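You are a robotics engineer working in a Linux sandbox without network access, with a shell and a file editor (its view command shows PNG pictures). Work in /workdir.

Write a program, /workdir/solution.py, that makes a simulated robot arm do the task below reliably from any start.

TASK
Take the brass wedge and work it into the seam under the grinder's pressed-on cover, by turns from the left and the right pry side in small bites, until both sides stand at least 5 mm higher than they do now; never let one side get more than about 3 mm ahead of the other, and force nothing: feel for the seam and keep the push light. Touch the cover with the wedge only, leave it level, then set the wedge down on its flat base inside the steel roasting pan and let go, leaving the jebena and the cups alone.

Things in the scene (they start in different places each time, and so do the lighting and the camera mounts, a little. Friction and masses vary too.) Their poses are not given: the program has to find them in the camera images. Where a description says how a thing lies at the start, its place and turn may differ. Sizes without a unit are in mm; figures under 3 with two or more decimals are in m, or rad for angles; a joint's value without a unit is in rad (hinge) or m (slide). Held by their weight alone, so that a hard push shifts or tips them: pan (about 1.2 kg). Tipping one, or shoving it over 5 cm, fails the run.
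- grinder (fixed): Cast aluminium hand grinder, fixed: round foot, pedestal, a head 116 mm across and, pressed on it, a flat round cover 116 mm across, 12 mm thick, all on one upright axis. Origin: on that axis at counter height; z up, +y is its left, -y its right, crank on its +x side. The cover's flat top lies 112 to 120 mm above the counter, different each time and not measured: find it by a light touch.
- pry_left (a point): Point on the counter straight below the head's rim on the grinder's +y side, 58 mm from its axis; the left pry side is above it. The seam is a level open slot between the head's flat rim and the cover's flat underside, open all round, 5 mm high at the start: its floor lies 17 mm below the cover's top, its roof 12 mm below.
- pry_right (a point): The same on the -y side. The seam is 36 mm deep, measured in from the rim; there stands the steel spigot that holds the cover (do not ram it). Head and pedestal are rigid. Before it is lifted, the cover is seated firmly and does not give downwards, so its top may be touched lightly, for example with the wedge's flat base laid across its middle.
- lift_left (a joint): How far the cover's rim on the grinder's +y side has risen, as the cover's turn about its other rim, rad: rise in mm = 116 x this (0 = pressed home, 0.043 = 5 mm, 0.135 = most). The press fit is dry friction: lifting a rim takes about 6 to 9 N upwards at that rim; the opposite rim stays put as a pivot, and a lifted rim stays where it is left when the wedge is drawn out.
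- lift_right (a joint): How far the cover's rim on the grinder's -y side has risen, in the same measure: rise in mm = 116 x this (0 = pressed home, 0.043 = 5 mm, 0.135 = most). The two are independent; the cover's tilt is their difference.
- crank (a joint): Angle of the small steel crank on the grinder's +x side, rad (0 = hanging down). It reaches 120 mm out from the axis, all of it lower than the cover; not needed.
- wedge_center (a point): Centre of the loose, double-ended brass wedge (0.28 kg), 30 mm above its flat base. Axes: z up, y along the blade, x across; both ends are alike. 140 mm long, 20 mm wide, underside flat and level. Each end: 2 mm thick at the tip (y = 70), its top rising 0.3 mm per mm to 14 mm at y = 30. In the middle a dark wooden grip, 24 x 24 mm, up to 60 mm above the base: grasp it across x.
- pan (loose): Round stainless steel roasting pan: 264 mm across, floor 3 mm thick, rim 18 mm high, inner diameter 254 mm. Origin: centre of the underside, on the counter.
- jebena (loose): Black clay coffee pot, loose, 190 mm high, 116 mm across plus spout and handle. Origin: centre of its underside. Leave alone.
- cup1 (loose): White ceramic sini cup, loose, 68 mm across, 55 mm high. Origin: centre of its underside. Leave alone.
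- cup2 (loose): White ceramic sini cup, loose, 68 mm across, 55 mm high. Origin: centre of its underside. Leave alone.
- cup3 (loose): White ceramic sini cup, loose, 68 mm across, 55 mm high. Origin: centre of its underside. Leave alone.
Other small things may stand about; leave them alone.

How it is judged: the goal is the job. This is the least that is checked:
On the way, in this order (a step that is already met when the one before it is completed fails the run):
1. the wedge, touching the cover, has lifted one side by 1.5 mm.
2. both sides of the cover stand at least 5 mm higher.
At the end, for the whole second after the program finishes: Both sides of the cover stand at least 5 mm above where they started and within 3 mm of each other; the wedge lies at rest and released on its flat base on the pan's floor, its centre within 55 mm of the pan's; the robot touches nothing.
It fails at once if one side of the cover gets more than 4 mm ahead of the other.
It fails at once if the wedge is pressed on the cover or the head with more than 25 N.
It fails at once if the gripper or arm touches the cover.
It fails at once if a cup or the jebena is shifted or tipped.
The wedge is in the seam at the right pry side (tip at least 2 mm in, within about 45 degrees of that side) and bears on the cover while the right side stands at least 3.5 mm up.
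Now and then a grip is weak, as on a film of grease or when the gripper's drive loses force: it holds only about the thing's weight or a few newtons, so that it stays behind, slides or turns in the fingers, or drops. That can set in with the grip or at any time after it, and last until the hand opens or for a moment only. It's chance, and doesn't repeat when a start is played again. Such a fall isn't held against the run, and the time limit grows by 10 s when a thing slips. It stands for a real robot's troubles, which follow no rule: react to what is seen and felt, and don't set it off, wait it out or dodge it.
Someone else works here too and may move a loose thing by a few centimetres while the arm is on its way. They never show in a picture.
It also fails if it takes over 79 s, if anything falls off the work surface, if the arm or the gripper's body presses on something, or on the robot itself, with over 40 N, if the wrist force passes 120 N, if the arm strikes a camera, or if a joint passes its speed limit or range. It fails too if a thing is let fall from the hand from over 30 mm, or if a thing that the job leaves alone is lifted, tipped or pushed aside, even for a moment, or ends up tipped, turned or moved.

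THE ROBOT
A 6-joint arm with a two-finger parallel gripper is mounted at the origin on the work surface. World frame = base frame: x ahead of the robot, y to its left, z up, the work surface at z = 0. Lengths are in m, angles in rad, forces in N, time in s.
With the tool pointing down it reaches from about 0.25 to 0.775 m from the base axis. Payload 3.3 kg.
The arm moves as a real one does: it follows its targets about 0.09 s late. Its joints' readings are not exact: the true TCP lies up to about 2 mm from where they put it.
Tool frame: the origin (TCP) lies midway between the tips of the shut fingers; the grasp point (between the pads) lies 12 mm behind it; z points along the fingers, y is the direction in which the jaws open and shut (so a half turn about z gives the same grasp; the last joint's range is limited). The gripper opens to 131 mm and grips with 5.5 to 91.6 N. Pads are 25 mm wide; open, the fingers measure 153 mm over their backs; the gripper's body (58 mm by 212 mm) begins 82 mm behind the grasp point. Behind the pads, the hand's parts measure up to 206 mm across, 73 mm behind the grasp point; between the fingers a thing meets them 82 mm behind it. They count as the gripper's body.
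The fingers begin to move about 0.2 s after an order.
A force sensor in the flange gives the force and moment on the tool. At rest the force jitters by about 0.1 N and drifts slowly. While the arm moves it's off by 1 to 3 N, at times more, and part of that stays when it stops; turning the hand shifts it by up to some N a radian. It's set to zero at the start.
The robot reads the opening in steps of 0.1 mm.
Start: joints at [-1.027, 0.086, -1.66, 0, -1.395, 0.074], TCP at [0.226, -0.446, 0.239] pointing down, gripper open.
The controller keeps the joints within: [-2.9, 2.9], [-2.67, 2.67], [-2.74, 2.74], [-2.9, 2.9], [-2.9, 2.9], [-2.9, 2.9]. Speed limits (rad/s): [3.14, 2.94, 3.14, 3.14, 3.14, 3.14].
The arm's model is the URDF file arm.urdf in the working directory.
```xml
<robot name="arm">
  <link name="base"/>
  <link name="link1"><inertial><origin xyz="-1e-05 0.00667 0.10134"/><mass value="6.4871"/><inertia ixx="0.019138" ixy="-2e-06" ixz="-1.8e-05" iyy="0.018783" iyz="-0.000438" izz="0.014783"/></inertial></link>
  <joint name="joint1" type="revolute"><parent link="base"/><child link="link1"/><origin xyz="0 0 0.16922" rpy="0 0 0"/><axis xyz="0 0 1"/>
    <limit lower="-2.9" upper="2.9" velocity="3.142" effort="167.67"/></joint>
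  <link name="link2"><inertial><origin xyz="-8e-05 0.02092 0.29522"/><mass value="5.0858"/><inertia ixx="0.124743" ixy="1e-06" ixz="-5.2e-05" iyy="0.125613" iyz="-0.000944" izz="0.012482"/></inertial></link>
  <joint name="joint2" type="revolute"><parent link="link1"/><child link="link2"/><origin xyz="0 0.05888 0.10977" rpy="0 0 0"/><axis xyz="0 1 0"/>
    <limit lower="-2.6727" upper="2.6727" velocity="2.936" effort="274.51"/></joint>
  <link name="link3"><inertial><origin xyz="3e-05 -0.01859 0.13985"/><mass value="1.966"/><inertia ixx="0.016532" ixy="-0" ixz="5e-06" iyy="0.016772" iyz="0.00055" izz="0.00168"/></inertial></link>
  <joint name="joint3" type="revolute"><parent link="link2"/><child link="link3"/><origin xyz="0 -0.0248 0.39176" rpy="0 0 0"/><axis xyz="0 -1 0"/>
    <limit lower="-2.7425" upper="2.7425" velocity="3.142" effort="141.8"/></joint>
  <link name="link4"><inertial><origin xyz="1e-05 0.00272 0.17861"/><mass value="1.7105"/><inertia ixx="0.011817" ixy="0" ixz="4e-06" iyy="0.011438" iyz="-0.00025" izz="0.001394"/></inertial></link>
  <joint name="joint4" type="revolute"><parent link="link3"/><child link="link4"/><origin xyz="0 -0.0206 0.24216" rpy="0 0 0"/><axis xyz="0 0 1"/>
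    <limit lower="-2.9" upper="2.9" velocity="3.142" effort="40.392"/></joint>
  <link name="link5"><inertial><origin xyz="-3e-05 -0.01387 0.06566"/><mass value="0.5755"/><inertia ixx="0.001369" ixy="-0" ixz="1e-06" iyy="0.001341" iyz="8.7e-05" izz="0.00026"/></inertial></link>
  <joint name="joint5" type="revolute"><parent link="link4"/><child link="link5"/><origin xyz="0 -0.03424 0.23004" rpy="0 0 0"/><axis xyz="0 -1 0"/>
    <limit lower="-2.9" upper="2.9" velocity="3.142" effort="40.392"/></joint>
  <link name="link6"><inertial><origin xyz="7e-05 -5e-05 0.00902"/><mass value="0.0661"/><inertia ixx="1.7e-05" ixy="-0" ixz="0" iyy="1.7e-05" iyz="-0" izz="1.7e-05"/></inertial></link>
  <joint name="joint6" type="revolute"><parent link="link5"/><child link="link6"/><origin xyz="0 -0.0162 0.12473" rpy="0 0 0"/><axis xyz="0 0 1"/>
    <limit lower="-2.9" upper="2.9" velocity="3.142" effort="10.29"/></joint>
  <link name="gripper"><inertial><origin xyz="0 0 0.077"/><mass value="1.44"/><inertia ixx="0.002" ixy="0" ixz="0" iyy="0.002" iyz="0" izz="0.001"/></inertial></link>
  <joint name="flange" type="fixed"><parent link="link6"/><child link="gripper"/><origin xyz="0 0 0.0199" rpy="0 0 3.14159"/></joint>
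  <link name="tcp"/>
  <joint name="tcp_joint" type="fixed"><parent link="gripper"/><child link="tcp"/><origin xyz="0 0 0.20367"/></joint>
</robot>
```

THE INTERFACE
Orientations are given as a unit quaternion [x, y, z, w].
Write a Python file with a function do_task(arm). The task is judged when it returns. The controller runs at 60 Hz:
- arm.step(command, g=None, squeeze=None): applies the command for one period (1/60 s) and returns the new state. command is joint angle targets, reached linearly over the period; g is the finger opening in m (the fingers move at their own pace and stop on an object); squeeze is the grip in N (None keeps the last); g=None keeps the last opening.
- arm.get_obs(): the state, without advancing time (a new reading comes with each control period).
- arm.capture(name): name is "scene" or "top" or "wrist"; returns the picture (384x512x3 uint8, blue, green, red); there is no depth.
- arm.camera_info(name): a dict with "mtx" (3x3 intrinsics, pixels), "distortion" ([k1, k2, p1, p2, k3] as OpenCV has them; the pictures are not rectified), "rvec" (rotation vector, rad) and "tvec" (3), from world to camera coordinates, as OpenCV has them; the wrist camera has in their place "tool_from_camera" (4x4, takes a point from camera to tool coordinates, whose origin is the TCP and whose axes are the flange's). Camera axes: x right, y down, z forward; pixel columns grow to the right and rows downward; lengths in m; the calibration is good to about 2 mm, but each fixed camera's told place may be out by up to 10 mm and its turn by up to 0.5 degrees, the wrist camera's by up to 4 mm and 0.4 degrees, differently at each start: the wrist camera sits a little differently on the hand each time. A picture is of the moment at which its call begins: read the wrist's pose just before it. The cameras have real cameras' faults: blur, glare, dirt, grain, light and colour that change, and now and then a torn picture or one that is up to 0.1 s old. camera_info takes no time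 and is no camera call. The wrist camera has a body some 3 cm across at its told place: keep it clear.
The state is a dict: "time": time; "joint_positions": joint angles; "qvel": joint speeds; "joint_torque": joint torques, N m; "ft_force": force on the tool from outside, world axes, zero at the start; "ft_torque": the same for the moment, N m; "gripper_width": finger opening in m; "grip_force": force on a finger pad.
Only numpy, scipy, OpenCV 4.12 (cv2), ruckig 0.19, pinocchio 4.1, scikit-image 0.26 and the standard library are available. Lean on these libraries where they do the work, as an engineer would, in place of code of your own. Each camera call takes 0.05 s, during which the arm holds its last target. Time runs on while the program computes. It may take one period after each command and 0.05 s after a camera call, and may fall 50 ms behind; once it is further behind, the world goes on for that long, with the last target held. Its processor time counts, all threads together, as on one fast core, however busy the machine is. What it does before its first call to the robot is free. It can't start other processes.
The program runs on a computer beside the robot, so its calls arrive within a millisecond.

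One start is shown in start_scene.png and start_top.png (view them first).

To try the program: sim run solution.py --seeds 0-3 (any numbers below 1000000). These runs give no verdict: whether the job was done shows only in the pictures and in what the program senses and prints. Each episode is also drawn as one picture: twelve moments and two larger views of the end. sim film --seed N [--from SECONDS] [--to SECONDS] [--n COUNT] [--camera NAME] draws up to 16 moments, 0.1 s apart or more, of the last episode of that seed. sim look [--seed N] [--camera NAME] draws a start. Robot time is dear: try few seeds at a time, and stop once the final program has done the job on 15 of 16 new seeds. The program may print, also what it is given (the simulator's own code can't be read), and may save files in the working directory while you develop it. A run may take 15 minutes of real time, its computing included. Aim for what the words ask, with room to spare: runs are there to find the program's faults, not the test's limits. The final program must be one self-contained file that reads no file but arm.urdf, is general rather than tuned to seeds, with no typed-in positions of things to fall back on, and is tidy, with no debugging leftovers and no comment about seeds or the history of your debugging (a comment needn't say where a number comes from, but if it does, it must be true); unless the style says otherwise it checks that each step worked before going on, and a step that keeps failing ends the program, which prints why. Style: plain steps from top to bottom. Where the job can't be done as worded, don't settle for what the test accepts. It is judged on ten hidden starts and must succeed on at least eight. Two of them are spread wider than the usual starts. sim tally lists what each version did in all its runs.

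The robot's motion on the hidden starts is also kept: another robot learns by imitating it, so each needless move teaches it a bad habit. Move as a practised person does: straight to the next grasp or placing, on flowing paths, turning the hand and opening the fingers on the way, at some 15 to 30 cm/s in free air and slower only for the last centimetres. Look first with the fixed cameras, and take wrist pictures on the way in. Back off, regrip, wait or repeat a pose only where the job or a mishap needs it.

View /workdir/start_scene.png

View /workdir/start_top.png

```bash
cd /workdir; ls -la; cat arm.urdf | head -50; sim --help; sim run --help; sim look --help; sim film --help; nproc; python -V
```

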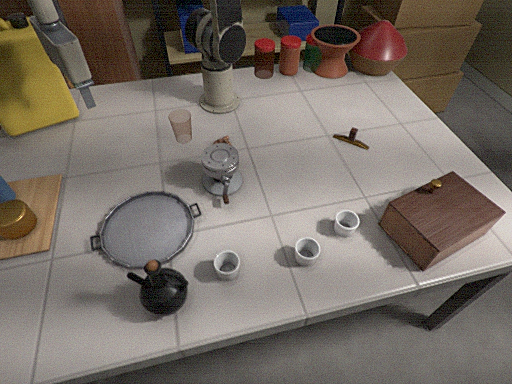

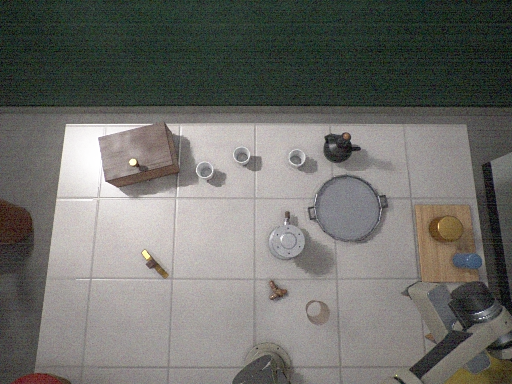

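```text
total 796
drwxr-xr-x  3 agent agent   4096 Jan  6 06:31 .
drwxr-xr-x 23 root  root    4096 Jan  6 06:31 ..
-rw-r--r--  1 agent agent   3051 Jan  1  1970 arm.urdf
drwxr-xr-x  2 agent agent   4096 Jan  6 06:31 pics
-rw-r--r--  1 agent agent 409086 Jan  1  1970 start_scene.png
-rw-r--r--  1 agent agent 386404 Jan  1  1970 start_top.png
<robot name="arm">
  <link name="base"/>
  <link name="link1"><inertial><origin xyz="-1e-05 0.00667 0.10134"/><mass value="6.4871"/><inertia ixx="0.019138" ixy="-2e-06" ixz="-1.8e-05" iyy="0.018783" iyz="-0.000438" izz="0.014783"/></inertial></link>
  <joint name="joint1" type="revolute"><parent link="base"/><child link="link1"/><origin xyz="0 0 0.16922" rpy="0 0 0"/><axis xyz="0 0 1"/>
    <limit lower="-2.9" upper="2.9" velocity="3.142" effort="167.67"/></joint>
  <link name="link2"><inertial><origin xyz="-8e-05 0.02092 0.29522"/><mass value="5.0858"/><inertia ixx="0.124743" ixy="1e-06" ixz="-5.2e-05" iyy="0.125613" iyz="-0.000944" izz="0.012482"/></inertial></link>
  <joint name="joint2" type="revolute"><parent link="link1"/><child link="link2"/><origin xyz="0 0.05888 0.10977" rpy="0 0 0"/><axis xyz="0 1 0"/>
    <limit lower="-2.6727" upper="2.6727" velocity="2.936" effort="274.51"/></joint>
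  <link name="link3"><inertial><origin xyz="3e-05 -0.01859 0.13985"/><mass value="1.966"/><inertia ixx="0.016532" ixy="-0" ixz="5e-06" iyy="0.016772" iyz="0.00055" izz="0.00168"/></inertial></link>
  <joint name="joint3" type="revolute"><parent link="link2"/><child link="link3"/><origin xyz="0 -0.0248 0.39176" rpy="0 0 0"/><axis xyz="0 -1 0"/>
    <limit lower="-2.7425" upper="2.7425" velocity="3.142" effort="141.8"/></joint>
  <link name="link4"><inertial><origin xyz="1e-05 0.00272 0.17861"/><mass value="1.7105"/><inertia ixx="0.011817" ixy="0" ixz="4e-06" iyy="0.011438" iyz="-0.00025" izz="0.001394"/></inertial></link>
  <joint name="joint4" type="revolute"><parent link="link3"/><child link="link4"/><origin xyz="0 -0.0206 0.24216" rpy="0 0 0"/><axis xyz="0 0 1"/>
    <limit lower="-2.9" upper="2.9" velocity="3.142" effort="40.392"/></joint>
  <link name="link5"><inertial><origin xyz="-3e-05 -0.01387 0.06566"/><mass value="0.5755"/><inertia ixx="0.001369" ixy="-0" ixz="1e-06" iyy="0.001341" iyz="8.7e-05" izz="0.00026"/></inertial></link>
  <joint name="joint5" type="revolute"><parent link="link4"/><child link="link5"/><origin xyz="0 -0.03424 0.23004" rpy="0 0 0"/><axis xyz="0 -1 0"/>
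    <limit lower="-2.9" upper="2.9" velocity="3.142" effort="40.392"/></joint>
  <link name="link6"><inertial><origin xyz="7e-05 -5e-05 0.00902"/><mass value="0.0661"/><inertia ixx="1.7e-05" ixy="-0" ixz="0" iyy="1.7e-05" iyz="-0" izz="1.7e-05"/></inertial></link>
  <joint name="joint6" type="revolute"><parent link="link5"/><child link="link6"/><origin xyz="0 -0.0162 0.12473" rpy="0 0 0"/><axis xyz="0 0 1"/>
    <limit lower="-2.9" upper="2.9" velocity="3.142" effort="10.29"/></joint>
  <link name="gripper"><inertial><origin xyz="0 0 0.077"/><mass value="1.44"/><inertia ixx="0.002" ixy="0" ixz="0" iyy="0.002" iyz="0" izz="0.001"/></inertial></link>
  <joint name="flange" type="fixed"><parent link="link6"/><child link="gripper"/><origin xyz="0 0 0.0199" rpy="0 0 3.14159"/></joint>
  <link name="tcp"/>
  <joint name="tcp_joint" type="fixed"><parent link="gripper"/><child link="tcp"/><origin xyz="0 0 0.20367"/></joint>
</robot>usage: sim [-h] {run,look,film,tally} ...

positional arguments:
  {run,look,film,tally}

options:
  -h, --help            show this help message and exit
usage: sim run [-h] [--seeds SEEDS] [--film] program

positional arguments:
  program

options:
  -h, --help     show this help message and exit
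  --seeds SEEDS
  --film
usage: sim look [-h] [--seed SEED] [--camera CAMERA]

options:
  -h, --help       show this help message and exit
  --seed SEED
  --camera CAMERA
usage: sim film [-h] [--seed SEED] [--from START] [--to STOP] [--n N]
                [--camera CAMERA]

options:
  -h, --help       show this help message and exit
  --seed SEED
  --from START
  --to STOP
  --n N
  --camera CAMERA
4
Python 3.13.15
```

```bash
cd /workdir; for s in 0 1 2; do sim look --seed $s; done; sim look --seed 0 --camera wrist; ls pics; sim tally
```

```text
picture: /workdir/pics/look_1.png
picture: /workdir/pics/look_2.png
picture: /workdir/pics/look_3.png
picture: /workdir/pics/look_4.png
look_1.png
look_2.png
look_3.png
look_4.png
no runs yet
```

View /workdir/pics/look_1.png

View /workdir/pics/look_2.png

View /workdir/pics/look_4.png

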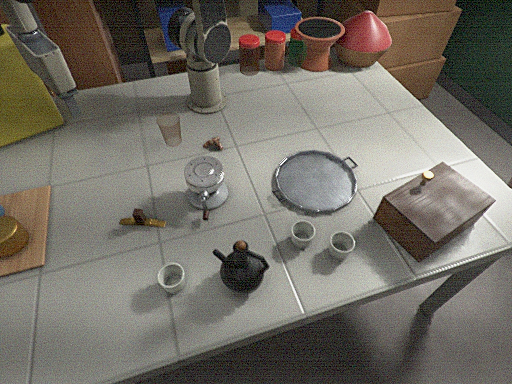

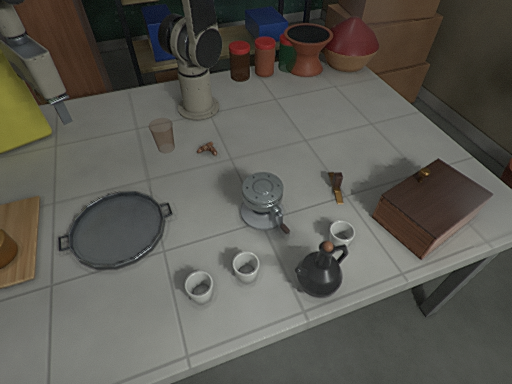

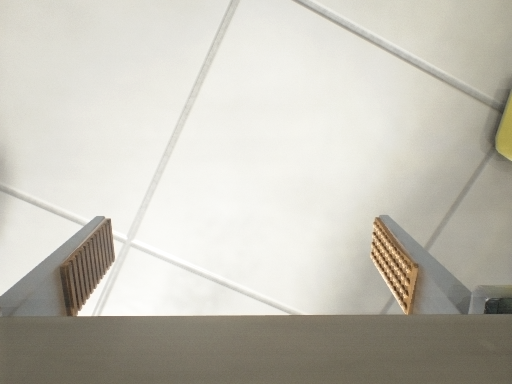

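```bash
cd /workdir; mkdir -p dev data; cat > dev/grab.py <<'E'
import numpy as np, pickle, os, time
def do_task(arm):
    d={'obs':arm.get_obs()}
    for n in ('top','scene','wrist'):
        d[n+'_info']=arm.camera_info(n)
        d[n]=[arm.capture(n) for _ in range(3 if n!='wrist' else 1)]
    key=int(abs(d['top_info']['tvec'][0]*1e7+d['top_info']['tvec'][1]*1e6))%10**7
    print('key',key)
    pickle.dump(d,open(f'/workdir/data/grab_{key}.pkl','wb'))
    print({k:v for k,v in d.items() if k.endswith('info') or k=='obs'})
E
time sim run dev/grab.py --seeds 0-1; ls data pics
```

```text
seed 0: ran (1.65 s)
  peaks (forces smoothed over 0.04 s; joint_speed as a share of its limit): {'wrist_N': 0.02, 'joint_speed': 0.0}
  printed:
    key 753952
    {'obs': {'time': 0.0, 'joint_positions': array([-1.02701025e+00,  8.64890375e-02, -1.66077134e+00,  1.16482042e-04,
           -1.39519983e+00,  7.39725831e-02]), 'qvel': array([ 0.00179813, -0.00114451, -0.00349852, -0.00148186, -0.00348729,
           -0.00023953]), 'joint_torque': array([ 2.12330958e-02, -2.84002912e+01,  1.90992956e+01, -9.97833001e-01,
           -7.94487732e-03,  1.12703530e-02]), 'ft_force': array([0., 0., 0.]), 'ft_torque': array([-4.58963862e-05, -6.45776816e-04,  3.90637112e-04]), 'grip_force': 0.0, 'gripper_width': 0.131238}, 'top_info': {'mtx': array([[313.704,   0.   , 260.084],
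           [  0.   , 313.304, 197.78 ],
           [  0.   ,   0.   ,   1.   ]]), 'distortion': array([-0.04974,  0.06047,  0.00043,  0.00074, -0.02034]), 'rvec': array([ 2.11668933, -2.13798779,  0.19615137]), 'tvec': array([0.01455269, 0.60842508, 1.12575592])}, 'scene_info': {'mtx': array([[330.74133333,   0.        , 255.5       ],
           [  0.        , 330.74133333, 191.5       ],
           [  0.        ,   0.        ,   1.        ]]), 'distortion': array([-0.,  0.,  0.,  0.,  0.]), 'rvec': array([ 2.04753701,  1.48454877, -0.52612155]), 'tvec': array([-0.20675619, -0.36600427,  1.39329892])}, 'wrist_info': {'mtx': array([[389.408,   0.   , 253.036],
           [  0.   , 389.408, 173.66 ],
           [  0.   ,   0.   ,   1.   ]]), 'distortion': array([0., 0., 0., 0., 0.]), 'tool_from_camera': array([[ 1.74182476e-03, -9.61359932e-01, -2.75289024e-01,
             8.29621047e-02],
           [ 9.99998239e-01,  1.86678708e-03, -1.91916873e-04,
             7.06156212e-03],
           [ 6.98407185e-04, -2.75288205e-01,  9.61361491e-01,
            -1.82985508e-01],
           [ 0.00000000e+00,  0.00000000e+00,  0.00000000e+00,
             1.00000000e+00]])}}
seed 1: ran (1.65 s)
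  peaks (forces smoothed over 0.04 s; joint_speed as a share of its limit): {'wrist_N': 0.02, 'joint_speed': 0.0}
  printed:
    key 1004710
    {'obs': {'time': 0.0, 'joint_positions': array([-1.02699754e+00,  8.65006899e-02, -1.66078907e+00,  1.03825971e-04,
           -1.39519624e+00,  7.40062141e-02]), 'qvel': array([-7.68384557e-04,  6.64709078e-04, -2.95112705e-03, -9.16775884e-05,
            3.65451895e-03,  2.99882477e-03]), 'joint_torque': array([ 2.72921569e-02, -2.84369303e+01,  1.91131245e+01, -9.93683580e-01,
            2.29307493e-02,  2.61133955e-02]), 'ft_force': array([0., 0., 0.]), 'ft_torque': array([0.00748492, 0.00498966, 0.0028204 ]), 'grip_force': 0.0, 'gripper_width': 0.131238}, 'top_info': {'mtx': array([[313.704,   0.   , 260.084],
           [  0.   , 313.304, 197.78 ],
           [  0.   ,   0.   ,   1.   ]]), 'distortion': array([-0.04974,  0.06047,  0.00043,  0.00074, -0.02034]), 'rvec': array([ 2.09748317, -2.14066814,  0.19654447]), 'tvec': array([0.04057529, 0.59895786, 1.14209032])}, 'scene_info': {'mtx': array([[330.74133333,   0.        , 255.5       ],
           [  0.        , 330.74133333, 191.5       ],
           [  0.        ,   0.        ,   1.        ]]), 'distortion': array([-0.,  0.,  0.,  0.,  0.]), 'rvec': array([ 2.04884027,  1.42553743, -0.52445533]), 'tvec': array([-0.23827208, -0.3560963 ,  1.37226657])}, 'wrist_info': {'mtx': array([[389.408,   0.   , 253.036],
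           [  0.   , 389.408, 173.66 ],
           [  0.   ,   0.   ,   1.   ]]), 'distortion': array([0., 0., 0., 0., 0.]), 'tool_from_camera': array([[ 1.74182476e-03, -9.61359932e-01, -2.75289024e-01,
             8.29623504e-02],
           [ 9.99998239e-01,  1.86678708e-03, -1.91916873e-04,
             7.05876482e-03],
           [ 6.98407185e-04, -2.75288205e-01,  9.61361491e-01,
            -1.82984011e-01],
           [ 0.00000000e+00,  0.00000000e+00,  0.00000000e+00,
             1.00000000e+00]])}}
2 run
data:
grab_1004710.pkl
grab_753952.pkl

pics:
look_1.png
look_2.png
look_3.png
look_4.png

real	0m5.272s
user	0m0.029s
sys	0m0.008s
```

```bash
cd /workdir; rm data/*; sed -i '$ d' dev/grab.py; sed -i 's/range(3 if/range(2 if/' dev/grab.py; sim run dev/grab.py --seeds 0-23 > /tmp/out.txt; python - <<'E'
import re,os
t=open('/tmp/out.txt').read()
for s,k in re.findall(r'seed (\d+):.*?key (\d+)',t,re.S):
    os.rename(f'data/grab_{k}.pkl',f'data/g{s}.pkl')
import pickle,cv2,numpy as np
for b in range(2):
    ims=[pickle.load(open(f'data/g{s}.pkl','rb'))['top'][0][90:] for s in range(b*12,b*12+12)]
    cv2.imwrite(f'pics/tops{b}.png',np.vstack([np.hstack(ims[i:i+3]) for i in range(0,12,3)]))
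E
head -8 /tmp/out.txt
```

```text
seed 0: ran (1.55 s)
  peaks (forces smoothed over 0.04 s; joint_speed as a share of its limit): {'wrist_N': 0.02, 'joint_speed': 0.0}
  printed:
    key 753952
seed 1: ran (1.55 s)
  peaks (forces smoothed over 0.04 s; joint_speed as a share of its limit): {'wrist_N': 0.02, 'joint_speed': 0.0}
  printed:
    key 1004710
```

View /workdir/pics/tops0.png

View /workdir/pics/tops1.png

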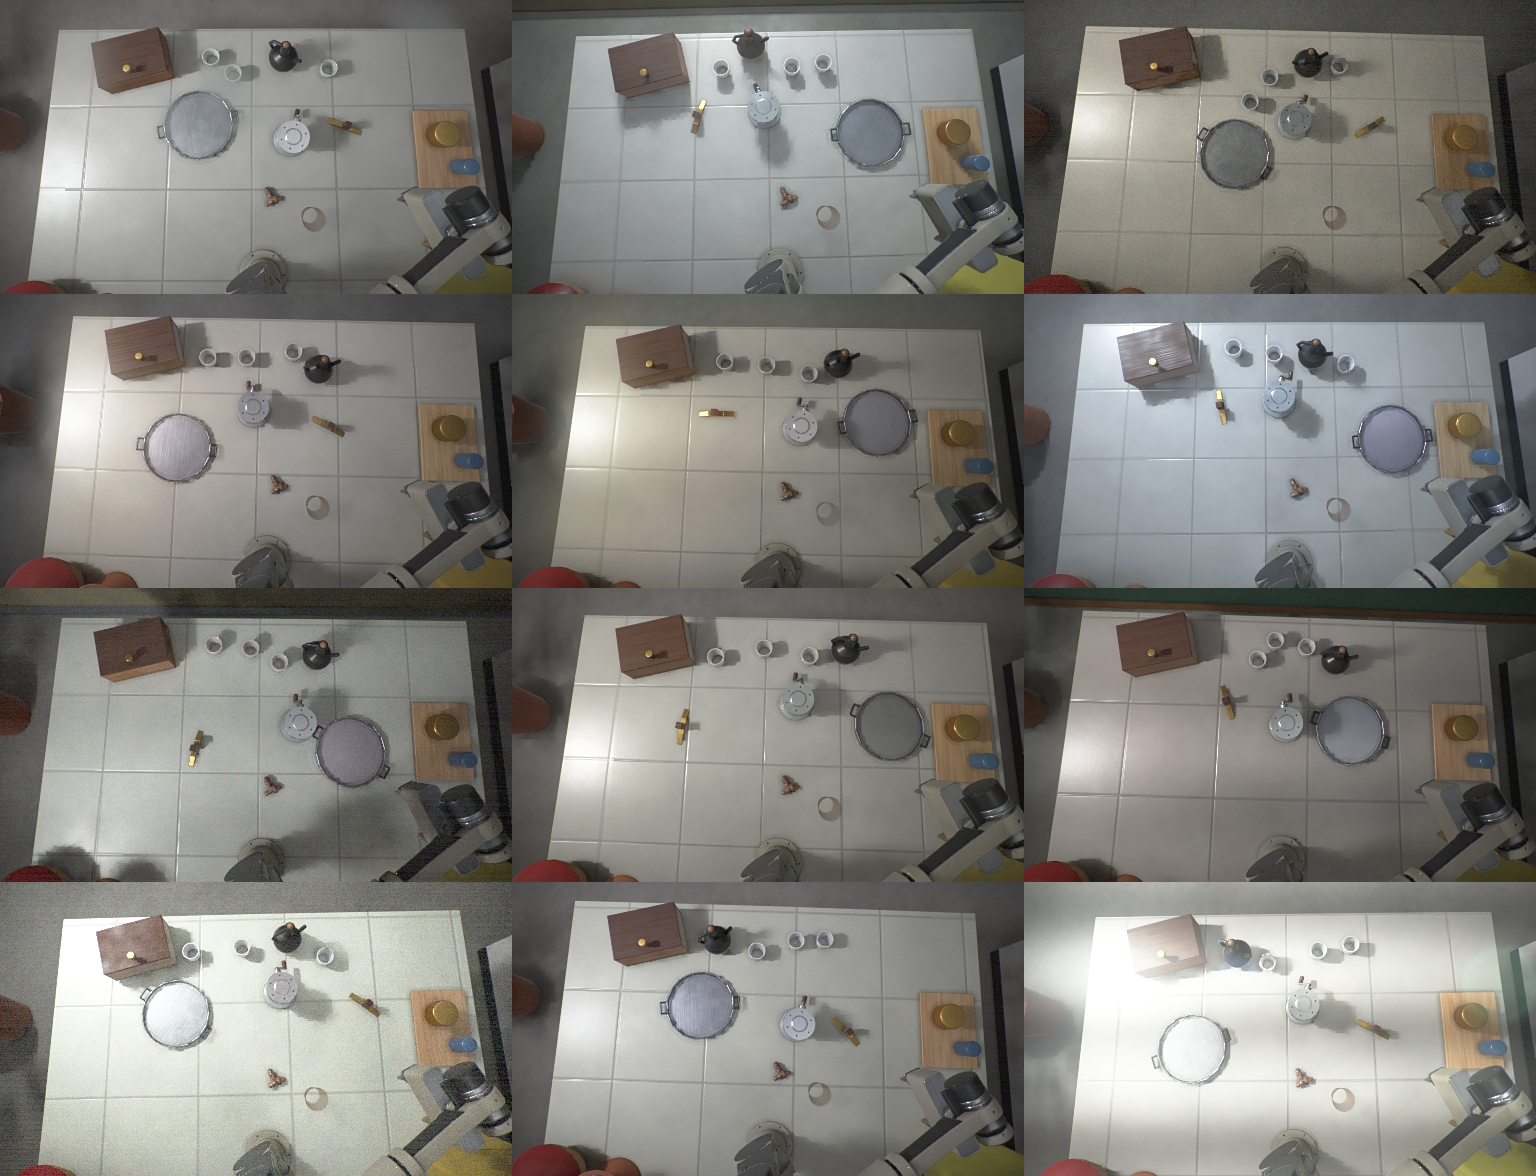

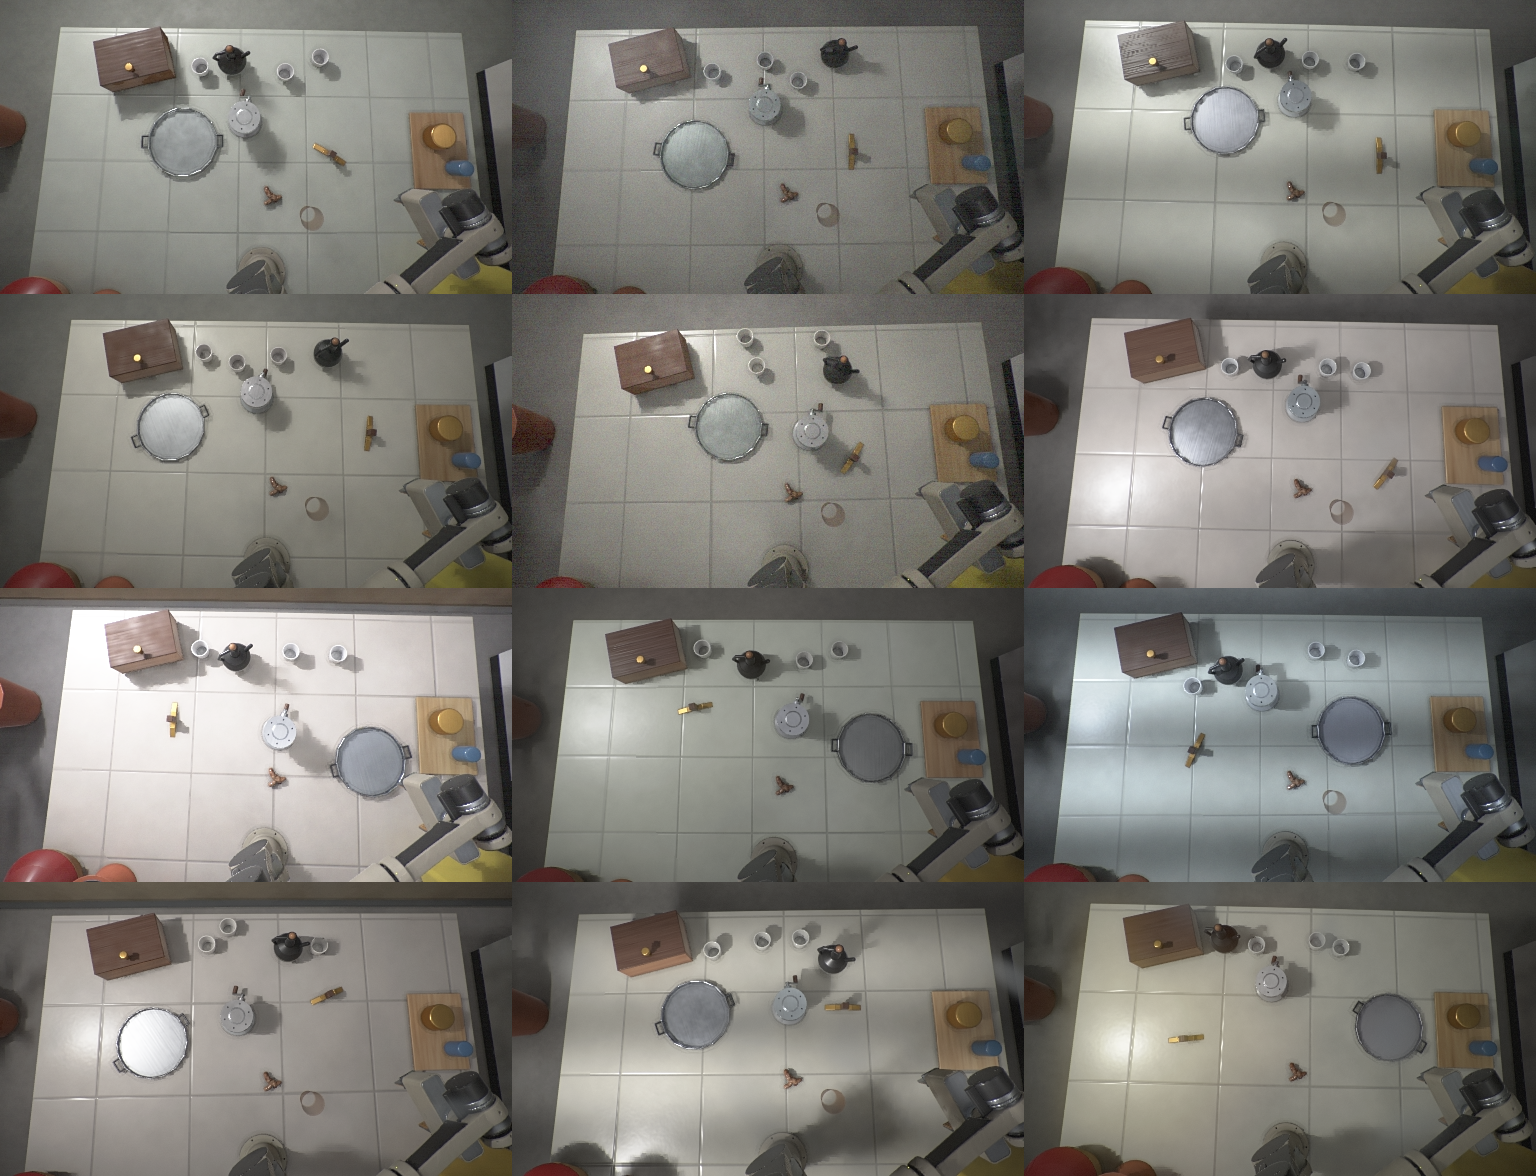

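```bash
cd /workdir; cat > dev/v1.py <<'E'
import pickle,cv2,numpy as np
def rect(img,info,z,x0,x1,y0,y1,res):
    xs=np.arange(x1,x0,-res); ys=np.arange(y1,y0,-res)
    X,Y=np.meshgrid(xs,ys,indexing='ij')
    P=np.stack([X,Y,np.full_like(X,z)],-1).reshape(-1,3)
    uv,_=cv2.projectPoints(P,info['rvec'],info['tvec'],info['mtx'],info['distortion'])
    uv=uv.reshape(*X.shape,2).astype(np.float32)
    return cv2.remap(img,uv[...,0],uv[...,1],cv2.INTER_CUBIC)
ims=[]
for s in (3,20,22,6):
    d=pickle.load(open(f'data/g{s}.pkl','rb'))
    for n in ('top','scene'):
        R=cv2.Rodrigues(d[n+'_info']['rvec'])[0]; print(n,-R.T@d[n+'_info']['tvec'])
    ims.append(np.hstack([rect(d['top'][0],d['top_info'],0.0,0.2,0.95,-0.65,0.65,0.0018),rect(d['scene'][0],d['scene_info'],0.0,0.2,0.95,-0.65,0.65,0.0018)]))
cv2.imwrite('pics/a.png',np.vstack(ims))
E
python dev/v1.py
```

View /workdir/pics/a.png

```text
top [0.40031751 0.0228381  1.2448274 ]
scene [ 1.19178387 -0.17950845  0.82664574]
top [0.40737189 0.03972868 1.24560044]
scene [ 1.18443781 -0.18837299  0.84348403]
top [0.37671868 0.00909679 1.21505507]
scene [ 1.18343975 -0.15443899  0.83284017]
top [0.41024537 0.00988325 1.23074138]
scene [ 1.17583595 -0.17678078  0.83525056]
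```

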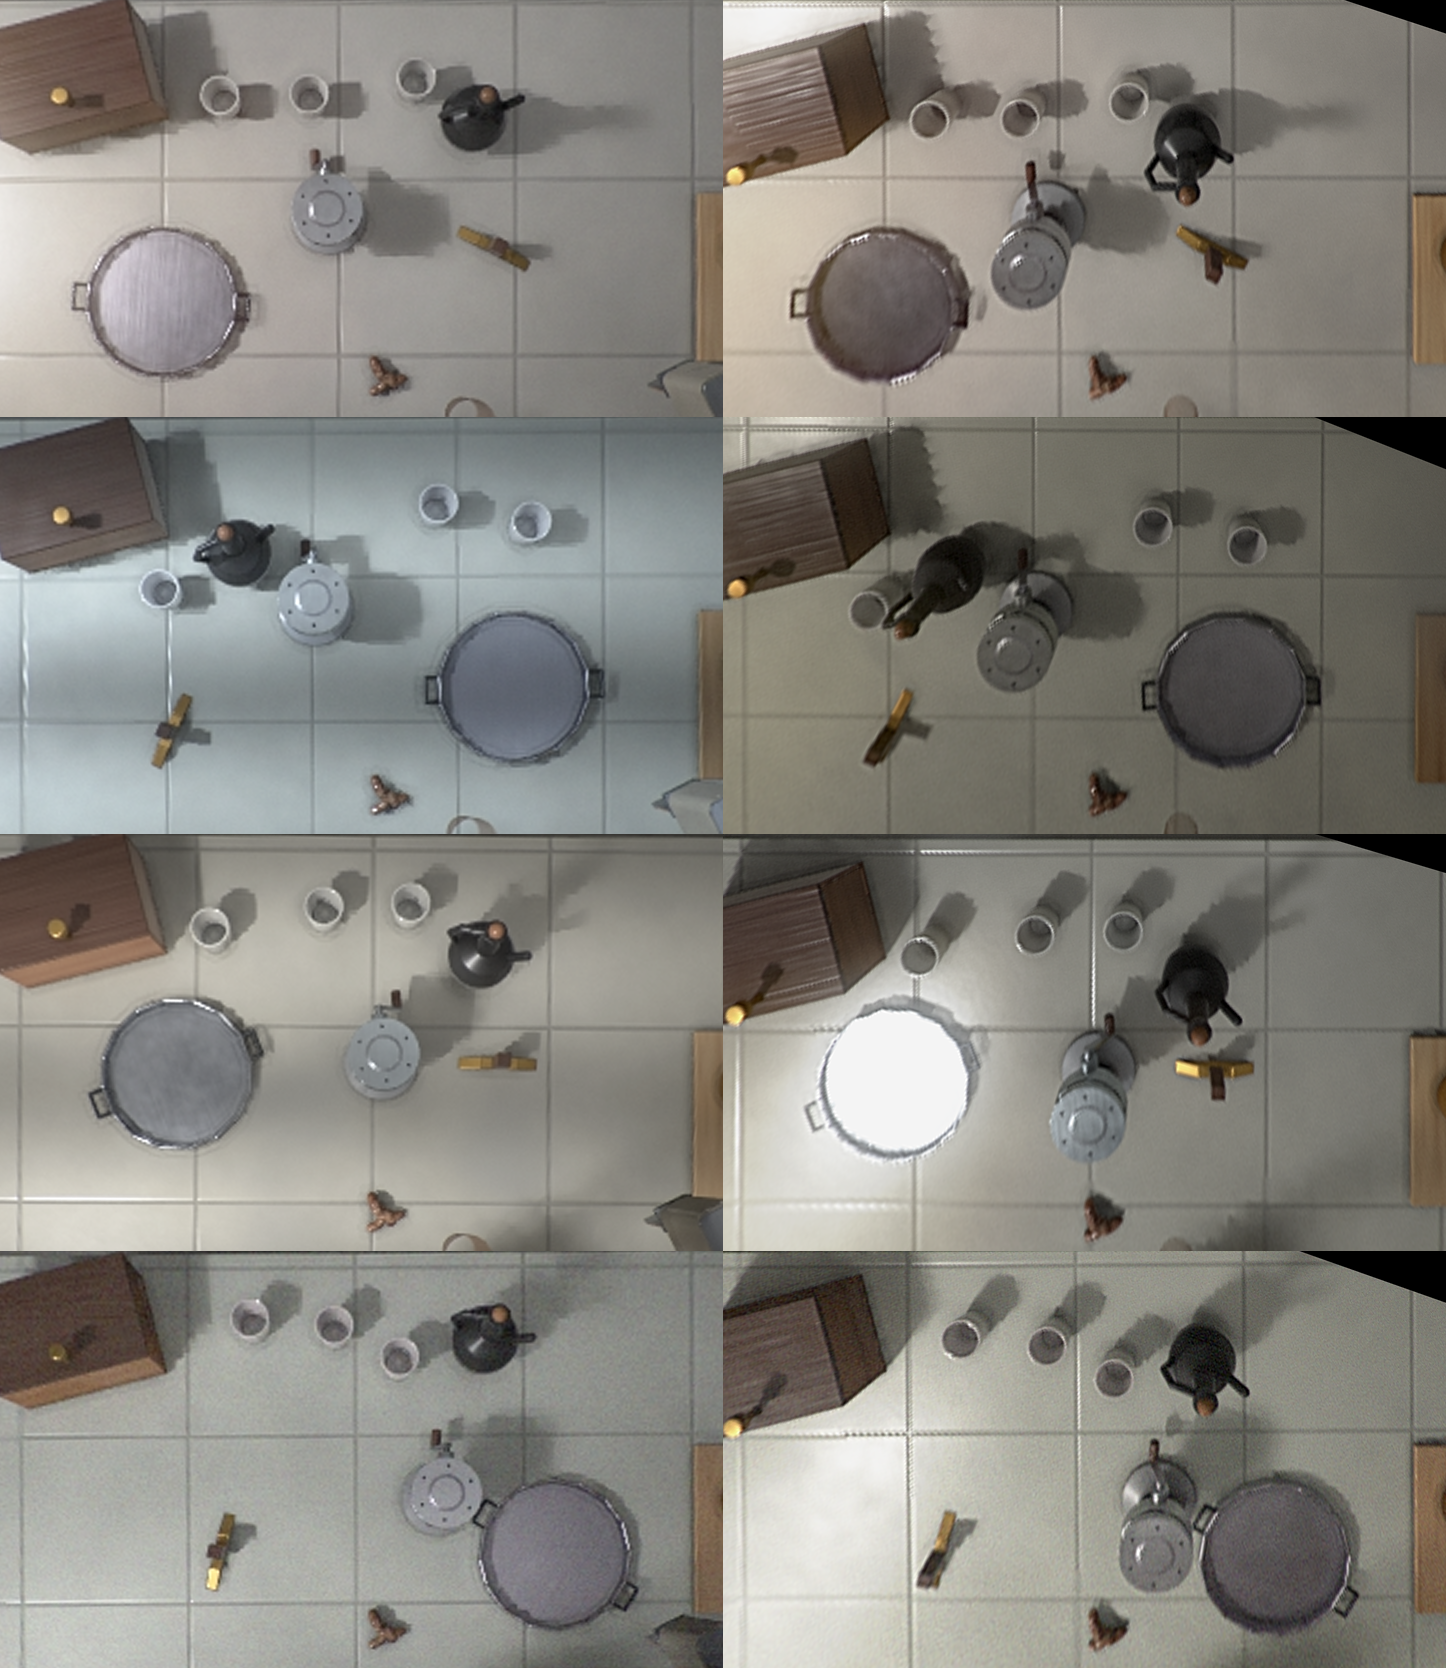

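```bash
cd /workdir; cat > dev/vis.py <<'E'
import cv2, numpy as np
cv2.setNumThreads(1)

class View:
    """One picture together with the camera's pose when it was taken."""
    def __init__(self, image, info, tool=None):
        self.image, self.mtx, self.dist = image, info["mtx"], info["distortion"]
        if tool is None:
            self.rot, self.shift = cv2.Rodrigues(info["rvec"])[0], info["tvec"]
        else:
            pose = np.linalg.inv(tool @ info["tool_from_camera"])
            self.rot, self.shift = pose[:3, :3], pose[:3, 3]
        self.eye = -self.rot.T @ self.shift

    def project(self, points):
        return cv2.projectPoints(np.asarray(points, float).reshape(-1, 3), cv2.Rodrigues(self.rot)[0], self.shift, self.mtx, self.dist)[0][:, 0]

    def plan(self, centre, half, z, res):
        """The level plane at height z seen from above: columns along x, rows along y."""
        n = np.round(np.broadcast_to(half, 2) / res).astype(int)
        corner = np.asarray(centre[:2]) - n * res
        grid = np.array([[res, 0, corner[0]], [0, res, corner[1]], [0, 0, z]])
        to_camera = self.rot @ grid + np.outer(self.shift, [0, 0, 1])
        u, v = cv2.initUndistortRectifyMap(self.mtx, self.dist, np.linalg.inv(to_camera), np.eye(3), tuple(2 * n + 1), cv2.CV_32FC1)
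        return cv2.remap(self.image, u, v, cv2.INTER_LINEAR, borderMode=cv2.BORDER_REPLICATE).astype(np.float32), corner

def ring_score(plan, radii, res):
    g = cv2.GaussianBlur(np.log(plan.mean(2) + 10), (0, 0), 0.8)
    gx, gy = cv2.Sobel(g, -1, 1, 0, scale=1/8), cv2.Sobel(g, -1, 0, 1, scale=1/8)
    norm = gx*gx + gy*gy + 0.02**2
    n = int(max(radii) / res) + 3
    y, x = np.mgrid[-n:n+1, -n:n+1]
    r, a = np.hypot(x, y), np.arctan2(y, x)
    ring = sum(np.exp(-0.5*(r - R/res)**2) for R in radii); ring /= ring.sum()
    return (cv2.filter2D((gx*gx-gy*gy)/norm, -1, ring*np.cos(2*a), borderType=cv2.BORDER_CONSTANT)
            + cv2.filter2D(2*gx*gy/norm, -1, ring*np.sin(2*a), borderType=cv2.BORDER_CONSTANT))

def peak(score, corner, res):
    _, best, _, at = cv2.minMaxLoc(score)
    return corner + np.array(at)*res, best

def brassiness(plan):
    b, g, r = np.moveaxis(np.log(plan + 12), 2, 0)
    return 0.5*(g + r) - b

def wedge_coarse(view, centre, half, res=0.004):
    plan, corner = view.plan(centre, half, 0.01, res)
    yel = brassiness(plan)
    yel = np.clip(yel - np.median(yel), 0, 0.5)
    n = int(0.09/res)
    y, x = np.mgrid[-n:n+1, -n:n+1]*res
    best = (-1,)
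    for yaw in np.arange(0, np.pi, np.pi/18):
        al, ac = x*np.cos(yaw)+y*np.sin(yaw), -x*np.sin(yaw)+y*np.cos(yaw)
        ends=[]
        for s in (1,-1):
            blade = (abs(ac) < 0.009) & (s*al > 0.015) & (s*al < 0.07)
            around = (abs(ac) < 0.032) & (s*al > 0) & (s*al < 0.088) & ~((abs(ac) < 0.016) & (abs(al) < 0.074))
            ends.append(cv2.filter2D(yel, -1, blade/blade.sum() - 1.5*around/around.sum()))
        at, sc = peak(np.minimum(*ends)+0.5*(ends[0]+ends[1]), corner, res)
        if sc > best[0]: best = (sc, at, yaw)
    return best
E
cat > dev/v2.py <<'E'
import pickle,sys,time; sys.path.insert(0,'dev')
from vis import *
C=(0.52,0); Hf=(0.36,0.62)
def second(score,corner,res,at):
    s=score.copy(); cv2.circle(s,tuple(((at-corner)/res).astype(int)),int(0.04/res),-1,-1); return s.max()
out=[]
for s in range(24):
    d=pickle.load(open(f'data/g{s}.pkl','rb'))
    t0=time.process_time()
    top=View(d['top'][0],d['top_info']); sc=View(d['scene'][0],d['scene_info'])
    p,c=top.plan(C,Hf,0.015,0.004); S=ring_score(p,[0.123,0.133],0.004); pan,ps=peak(S,c,0.004); p2=second(S,c,.004,pan)
    t1=time.process_time()
    res=.003
    p,c=top.plan(C,Hf,0.116,res); S=ring_score(p,[0.058,0.025],res)
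    g1,g1s=peak(S,c,res); g12=second(S,c,res,g1)
    p_,c=sc.plan(C,Hf,0.116,res); S2=ring_score(p_,[0.058,0.025],res)
    S=S+cv2.dilate(S2,np.ones((17,17)))
    g,gs=peak(S,c,res); g2=second(S,c,res,g)
    t2=time.process_time()
    w=wedge_coarse(top,C,Hf)
    t3=time.process_time()
    print(s,'pan',pan.round(3),'%.2f %.2f'%(ps,p2),'gr',g.round(3),'%.2f %.2f | %.2f %.2f'%(g1s,g12,gs,g2),'w %.2f'%w[0],w[1].round(3),round(np.degrees(w[2])),'d %.3f'%np.linalg.norm(w[1]-g),'t %.2f %.2f %.2f'%(t1-t0,t2-t1,t3-t2))
    im=d['top'][0].copy()
    for P in ([*pan,.015],[*g,.116],[*(w[1]+.07*np.array([np.cos(w[2]),np.sin(w[2])])),0],[*(w[1]-.07*np.array([np.cos(w[2]),np.sin(w[2])])),0]):
        cv2.circle(im,tuple(top.project(P)[0].round().astype(int)),2,(0,0,255),-1)
    out.append(im[130:310,120:430])
cv2.imwrite('pics/a.png',np.vstack([np.hstack(out[i:i+4]) for i in range(0,24,4)]))
E
python dev/v2.py
```

View /workdir/pics/a.png

```text
0 pan [0.556 0.248] 0.56 0.26 gr [ 0.496 -0.105] 0.64 0.33 | 1.23 0.73 w 0.66 [ 0.544 -0.316] 70 d 0.216 t 0.02 0.06 0.19
1 pan [ 0.484 -0.356] 0.64 0.43 gr [0.595 0.06 ] 0.41 0.32 | 1.04 0.77 w 0.43 [0.58  0.324] 160 d 0.264 t 0.02 0.06 0.15
2 pan [0.44  0.184] 0.61 0.43 gr [ 0.562 -0.027] 0.45 0.44 | 0.96 0.65 w 0.62 [ 0.552 -0.332] 120 d 0.305 t 0.01 0.05 0.18
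3 pan [0.404 0.34 ] 0.66 0.38 gr [0.559 0.057] 0.44 0.38 | 1.05 0.63 w 0.68 [ 0.504 -0.236] 60 d 0.298 t 0.01 0.05 0.17
4 pan [ 0.536 -0.376] 0.64 0.55 gr [ 0.505 -0.075] 0.51 0.35 | 1.19 0.75 w 0.41 [0.564 0.256] 90 d 0.336 t 0.01 0.05 0.16
5 pan [ 0.436 -0.416] 0.65 0.54 gr [0.607 0.033] 0.39 0.38 | 0.88 0.66 w 0.59 [0.592 0.26 ] 10 d 0.227 t 0.01 0.05 0.16
6 pan [ 0.412 -0.36 ] 0.62 0.42 gr [ 0.505 -0.138] 0.51 0.43 | 1.14 0.68 w 0.67 [0.408 0.252] 170 d 0.402 t 0.01 0.05 0.16
7 pan [ 0.504 -0.412] 0.70 0.49 gr [ 0.583 -0.057] 0.45 0.44 | 1.10 0.63 w 0.74 [0.48 0.38] 170 d 0.449 t 0.01 0.05 0.16
8 pan [ 0.48  -0.256] 0.62 0.44 gr [ 0.499 -0.012] 0.53 0.40 | 1.12 0.65 w 0.70 [0.58 0.22] 20 d 0.246 t 0.01 0.05 0.17
9 pan [0.536 0.344] 0.70 0.30 gr [ 0.613 -0.06 ] 0.48 0.41 | 1.07 0.74 w 0.69 [ 0.556 -0.396] 50 d 0.341 t 0.01 0.03 0.10
10 pan [0.524 0.268] 0.61 0.45 gr [ 0.454 -0.093] 0.54 0.30 | 1.09 0.62 w 0.70 [ 0.432 -0.288] 40 d 0.196 t 0.01 0.05 0.17
11 pan [0.376 0.392] 0.67 0.27 gr [ 0.535 -0.036] 0.35 0.33 | 0.95 0.60 w 0.39 [ 0.448 -0.316] 60 d 0.293 t 0.01 0.05 0.16
12 pan [0.46  0.308] 0.63 0.37 gr [0.559 0.075] 0.46 0.37 | 0.91 0.56 w 0.68 [ 0.432 -0.252] 60 d 0.351 t 0.01 0.05 0.16
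13 pan [0.424 0.324] 0.65 0.31 gr [0.607 0.054] 0.37 0.37 | 0.92 0.68 w 0.61 [ 0.436 -0.28 ] 0 d 0.375 t 0.01 0.05 0.16
14 pan [0.536 0.248] 0.68 0.30 gr [ 0.619 -0.021] 0.48 0.40 | 0.95 0.67 w 0.70 [ 0.416 -0.356] 0 d 0.392 t 0.01 0.05 0.17
15 pan [0.484 0.384] 0.70 0.39 gr [0.619 0.051] 0.49 0.45 | 1.08 0.67 w 0.68 [ 0.484 -0.388] 170 d 0.459 t 0.01 0.06 0.17
16 pan [0.516 0.188] 0.64 0.34 gr [ 0.493 -0.117] 0.45 0.43 | 0.93 0.62 w 0.68 [ 0.392 -0.276] 140 d 0.188 t 0.01 0.05 0.12
17 pan [0.476 0.344] 0.63 0.36 gr [ 0.58  -0.027] 0.46 0.34 | 1.11 0.69 w 0.47 [ 0.324 -0.348] 140 d 0.411 t 0.01 0.05 0.16
18 pan [ 0.348 -0.384] 0.60 0.38 gr [ 0.448 -0.036] 0.44 0.35 | 1.01 0.61 w 0.48 [0.488 0.376] 0 d 0.414 t 0.02 0.05 0.16
19 pan [ 0.428 -0.364] 0.71 0.36 gr [ 0.526 -0.06 ] 0.47 0.36 | 1.08 0.75 w 0.59 [0.576 0.32 ] 100 d 0.383 t 0.01 0.05 0.16
20 pan [ 0.464 -0.264] 0.65 0.44 gr [0.604 0.081] 0.46 0.36 | 1.11 0.70 w 0.68 [0.384 0.34 ] 160 d 0.340 t 0.01 0.03 0.11
21 pan [0.436 0.424] 0.75 0.32 gr [0.52  0.096] 0.41 0.39 | 0.98 0.65 w 0.66 [ 0.608 -0.26 ] 110 d 0.367 t 0.01 0.03 0.11
22 pan [0.52  0.312] 0.63 0.33 gr [ 0.538 -0.036] 0.44 0.34 | 0.95 0.74 w 0.66 [ 0.536 -0.244] 90 d 0.208 t 0.01 0.03 0.10
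23 pan [ 0.448 -0.4  ] 0.63 0.32 gr [0.61 0.06] 0.47 0.34 | 1.00 0.60 w 0.54 [0.396 0.392] 100 d 0.395 t 0.01 0.04 0.13
```

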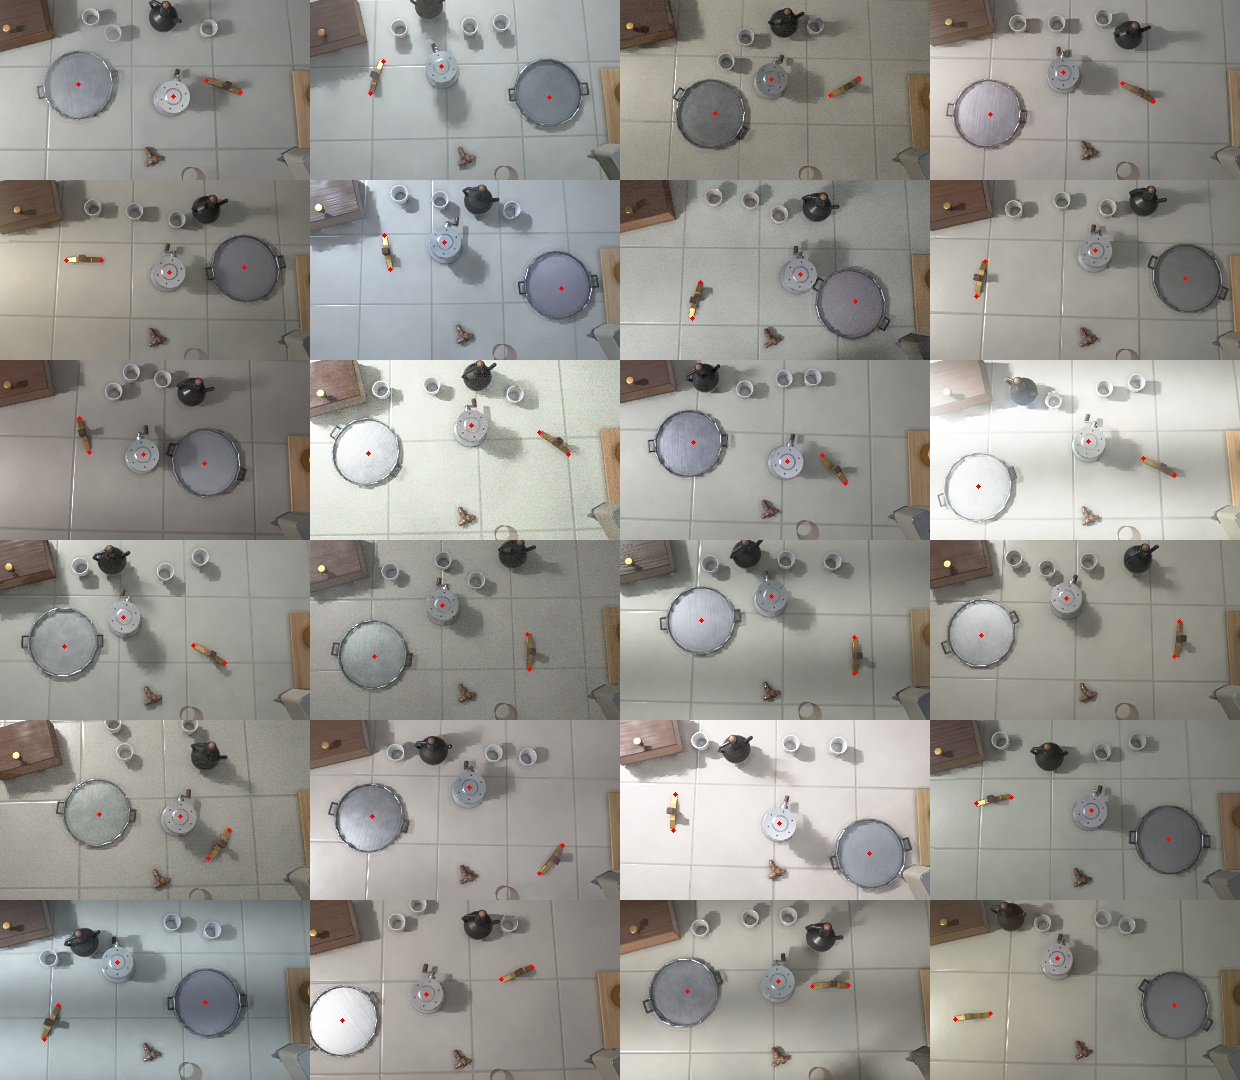

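```bash
cd /workdir; cat > dev/mot.py <<'E'
import pinocchio as pin, ruckig
DT=1/60
model=pin.buildModelFromUrdf("arm.urdf"); data=model.createData(); TCP=model.getFrameId("tcp")
def fk(q):
    pin.framesForwardKinematics(model,data,np.asarray(q)); return data.oMf[TCP].homogeneous.copy()
def down(psi):
    c,s=np.cos(psi),np.sin(psi); return np.array([[c,s,0],[s,-c,0],[0,0,-1.]])
def ik(pose,q):
    goal=pin.SE3(down(pose[3]),np.array(pose[:3])); q=q.copy()
    for _ in range(20):
        J=pin.computeFrameJacobian(model,data,q,TCP); pin.framesForwardKinematics(model,data,q)
        e=pin.log6(data.oMf[TCP].actInv(goal)).vector
        if np.linalg.norm(e)<1e-7: break
        q+=np.linalg.solve(J,e)
    return q
def profile(L,v,a=0.8,j=5.):
    i=ruckig.InputParameter(1); i.current_position=[0]; i.target_position=[max(L,1e-6)]; i.max_velocity=[v]; i.max_acceleration=[a]; i.max_jerk=[j]
    t=ruckig.Trajectory(1); ruckig.Ruckig(1).calculate(i,t); return t
class R:
    def __init__(s,arm):
        s.arm=arm; s.o=arm.get_obs(); s.q=s.o['joint_positions'].copy(); T=fk(s.q)
        s.p=np.array([*T[:3,3],np.arctan2(T[1,0],T[0,0])]); s.log=[]; s.pics=[]; s.tag='start'; s.g=None; s.sq=None
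    def step(s,p):
        s.p=np.array(p); s.q=ik(p,s.q); s.o=s.arm.step(s.q,s.g,s.sq); T=fk(s.o['joint_positions'])
        s.x=T[:3,3]; s.log.append((s.tag,s.o['time'],s.p.copy(),T,s.o))
    def wait(s,t):
        for _ in range(int(t*60)): s.step(s.p)
    def look(s,n='wrist'):
        o=s.arm.get_obs(); T=fk(o['joint_positions']); im=s.arm.capture(n); info=s.arm.camera_info(n)
        s.pics.append((s.tag,n,o['time'],im,info,T,o)); return View(im,info,T if n=='wrist' else None)
    def move(s,p,v=0.28,looks=()):
        p0=s.p.copy(); d=np.array(p)-p0; L=max(np.linalg.norm(d[:3]),abs(d[3])*0.2,1e-6); tr=profile(L,v); t=0; looks=list(looks)
        while t<tr.duration:
            t+=DT; f=tr.at_time(min(t,tr.duration))[0][0]/L; s.step(p0+d*f)
            if looks and f>looks[0]: looks.pop(0); s.look(); t+=0.05
    def guard(s,d,v,L,thr):
        d=np.array(d,float); f0=np.mean([l[4]['ft_force'] for l in s.log[-6:]],0)
        for i in range(int(L/v*60)):
            s.step(s.p+np.r_[d*v*DT,0])
            if -(s.o['ft_force']-f0)@d>thr: return True
        return False
E
cat > dev/e1_body.py <<'E'
import pickle
def wedge_fine(view,centre,yaw0,res=0.001):
    plan, corner = view.plan(centre, 0.12, 0.008, res)
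    yel = brassiness(plan); yel = np.clip(yel - np.median(yel), 0, 0.3)
    n = int(0.09/res); y, x = np.mgrid[-n:n+1, -n:n+1]*res; best=(-1,)
    for yaw in yaw0+np.radians(np.arange(-10,11,1)):
        al, ac = x*np.cos(yaw)+y*np.sin(yaw), -x*np.sin(yaw)+y*np.cos(yaw)
        blade=(abs(ac)<.010)&(abs(al)<.07)&(abs(al)>.03); ar=(abs(ac)<.016)&(abs(al)<.08)&(abs(al)>.03)&~blade
        at,sc=peak(cv2.filter2D(yel,-1,blade/blade.sum()-ar/ar.sum()),corner,res)
        if sc>best[0]: best=(sc,at,yaw)
    return best
def do_task(arm):
    r=R(arm)
    try: run(r)
    finally: pickle.dump((r.log,r.pics),open('/workdir/data/e1.pkl','wb'))
def run(r):
    C=(0.52,0); Hf=(0.36,0.62); res=.003
    top=r.look('top'); sc=r.look('scene')
    p,c=top.plan(C,Hf,0.116,res); S=ring_score(p,[0.058,0.025],res)
    p,c=sc.plan(C,Hf,0.116,res); S=S+cv2.dilate(ring_score(p,[0.058,0.025],res),np.ones((17,17)))
    g,_=peak(S,c,res); _,w,wy=wedge_coarse(top,C,Hf)
    print('start psi',r.p,'g',g,'w',w,wy)
    psi=wy+np.pi*np.round((r.p[3]-wy)/np.pi)
    r.tag='app'; r.g=0.07; r.move([*w,0.2,psi],looks=(.6,.8,.95))
    r.move([*w,0.12,psi],looks=(.5,)); r.wait(.3); v=r.look(); s,w,psi=wedge_fine(v,w,psi); print('fine',s,w,psi)
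    r.move([*w,0.034,psi],v=.15,looks=(.6,)); r.wait(.2); r.look()
    r.tag='close'; r.g=0.0; r.sq=60; r.wait(1.0); r.look(); print(r.o)
    r.tag='lift'; r.move([*w,0.2,psi],looks=(.5,)); r.wait(.3); r.look()
    ps=np.pi/2+np.pi*np.round((psi-np.pi/2)/np.pi)
    r.tag='carry'; r.move([*g,0.2,ps],looks=(.5,)); r.look(); r.move([*g,0.034+.128,ps],v=.1); r.wait(.3); v=r.look()
    r.tag='touch'; print(r.guard([0,0,-1],0.008,0.025,3)); r.wait(.3); z=r.x[2]; print('touch',r.x,r.p,r.o['ft_force']); v=r.look()
    p,c=v.plan(g,0.1,z-0.034,0.0007); g,s=peak(ring_score(p,[0.058],0.0007),c,.0007); print('g',g,s)
    r.tag='side'; r.move(r.p+[0,0,.012,0]); r.move([g[0],g[1]+.138,z+.012,ps]); r.move([g[0],g[1]+.138,z-.0155,ps]); r.wait(.3); r.look()
    r.tag='in'; print(r.guard([0,-1,0],0.01,0.016,4)); r.wait(.2)
    r.tag='floor'; print(r.guard([0,0,-1],0.003,0.004,2)); r.wait(.3); r.look()
    r.tag='bite'; print(r.guard([0,-1,0],0.005,0.012,14)); r.wait(.5); r.look()
    r.tag='out'; r.move(r.p+[0,.03,0,0],v=.03); r.wait(.3); r.look()
E
cat dev/vis.py dev/mot.py dev/e1_body.py > dev/e1.py; sim run dev/e1.py --seeds 3
```

```text
seed 3: ran (22.95 s, 0.27 s of it while the program computed)
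  peaks (forces smoothed over 0.04 s; joint_speed as a share of its limit): {'wrist_N': 20.1, 'joint_speed': 0.52}; upsets: ['wedge was moved 25 mm at 1.1 s']
  printed:
    start psi [ 0.2262754  -0.44560848  0.23807037 -1.10100954] g [0.559 0.057] w [ 0.504 -0.236] 1.0471975511965976
    fine 0.24613195657730103 [ 0.489 -0.208] -2.042035224833366
    {'time': 5.5167, 'joint_positions': array([-3.32302092e-01,  3.60457597e-01, -1.80289010e+00, -1.15276726e-05,
           -9.79174581e-01,  1.70949506e+00]), 'qvel': array([-0.00132479,  0.00024781,  0.00232075, -0.00250333, -0.00101892,
           -0.00029765]), 'joint_torque': array([  2.7325153 , -23.57117693,  23.1755723 ,  -0.78741945,
             1.85231758,  -0.34969217]), 'ft_force': array([ 0.14165324, -1.25191769, -0.45901403]), 'ft_torque': array([-0.03282315, -0.00657765,  0.01488057]), 'grip_force': 59.92305636405945, 'gripper_width': 0.023736}
    True
    touch [0.55926862 0.05721626 0.14930235] [ 0.559       0.057       0.14866667 -1.57079633] [-1.63450759 -1.0661042   4.15045039]
    g [0.5562 0.0668] 0.3637445569038391
    False
    True
    False
seed 3 drawn, picture: /workdir/pics/film_27_3.png
1 run
```

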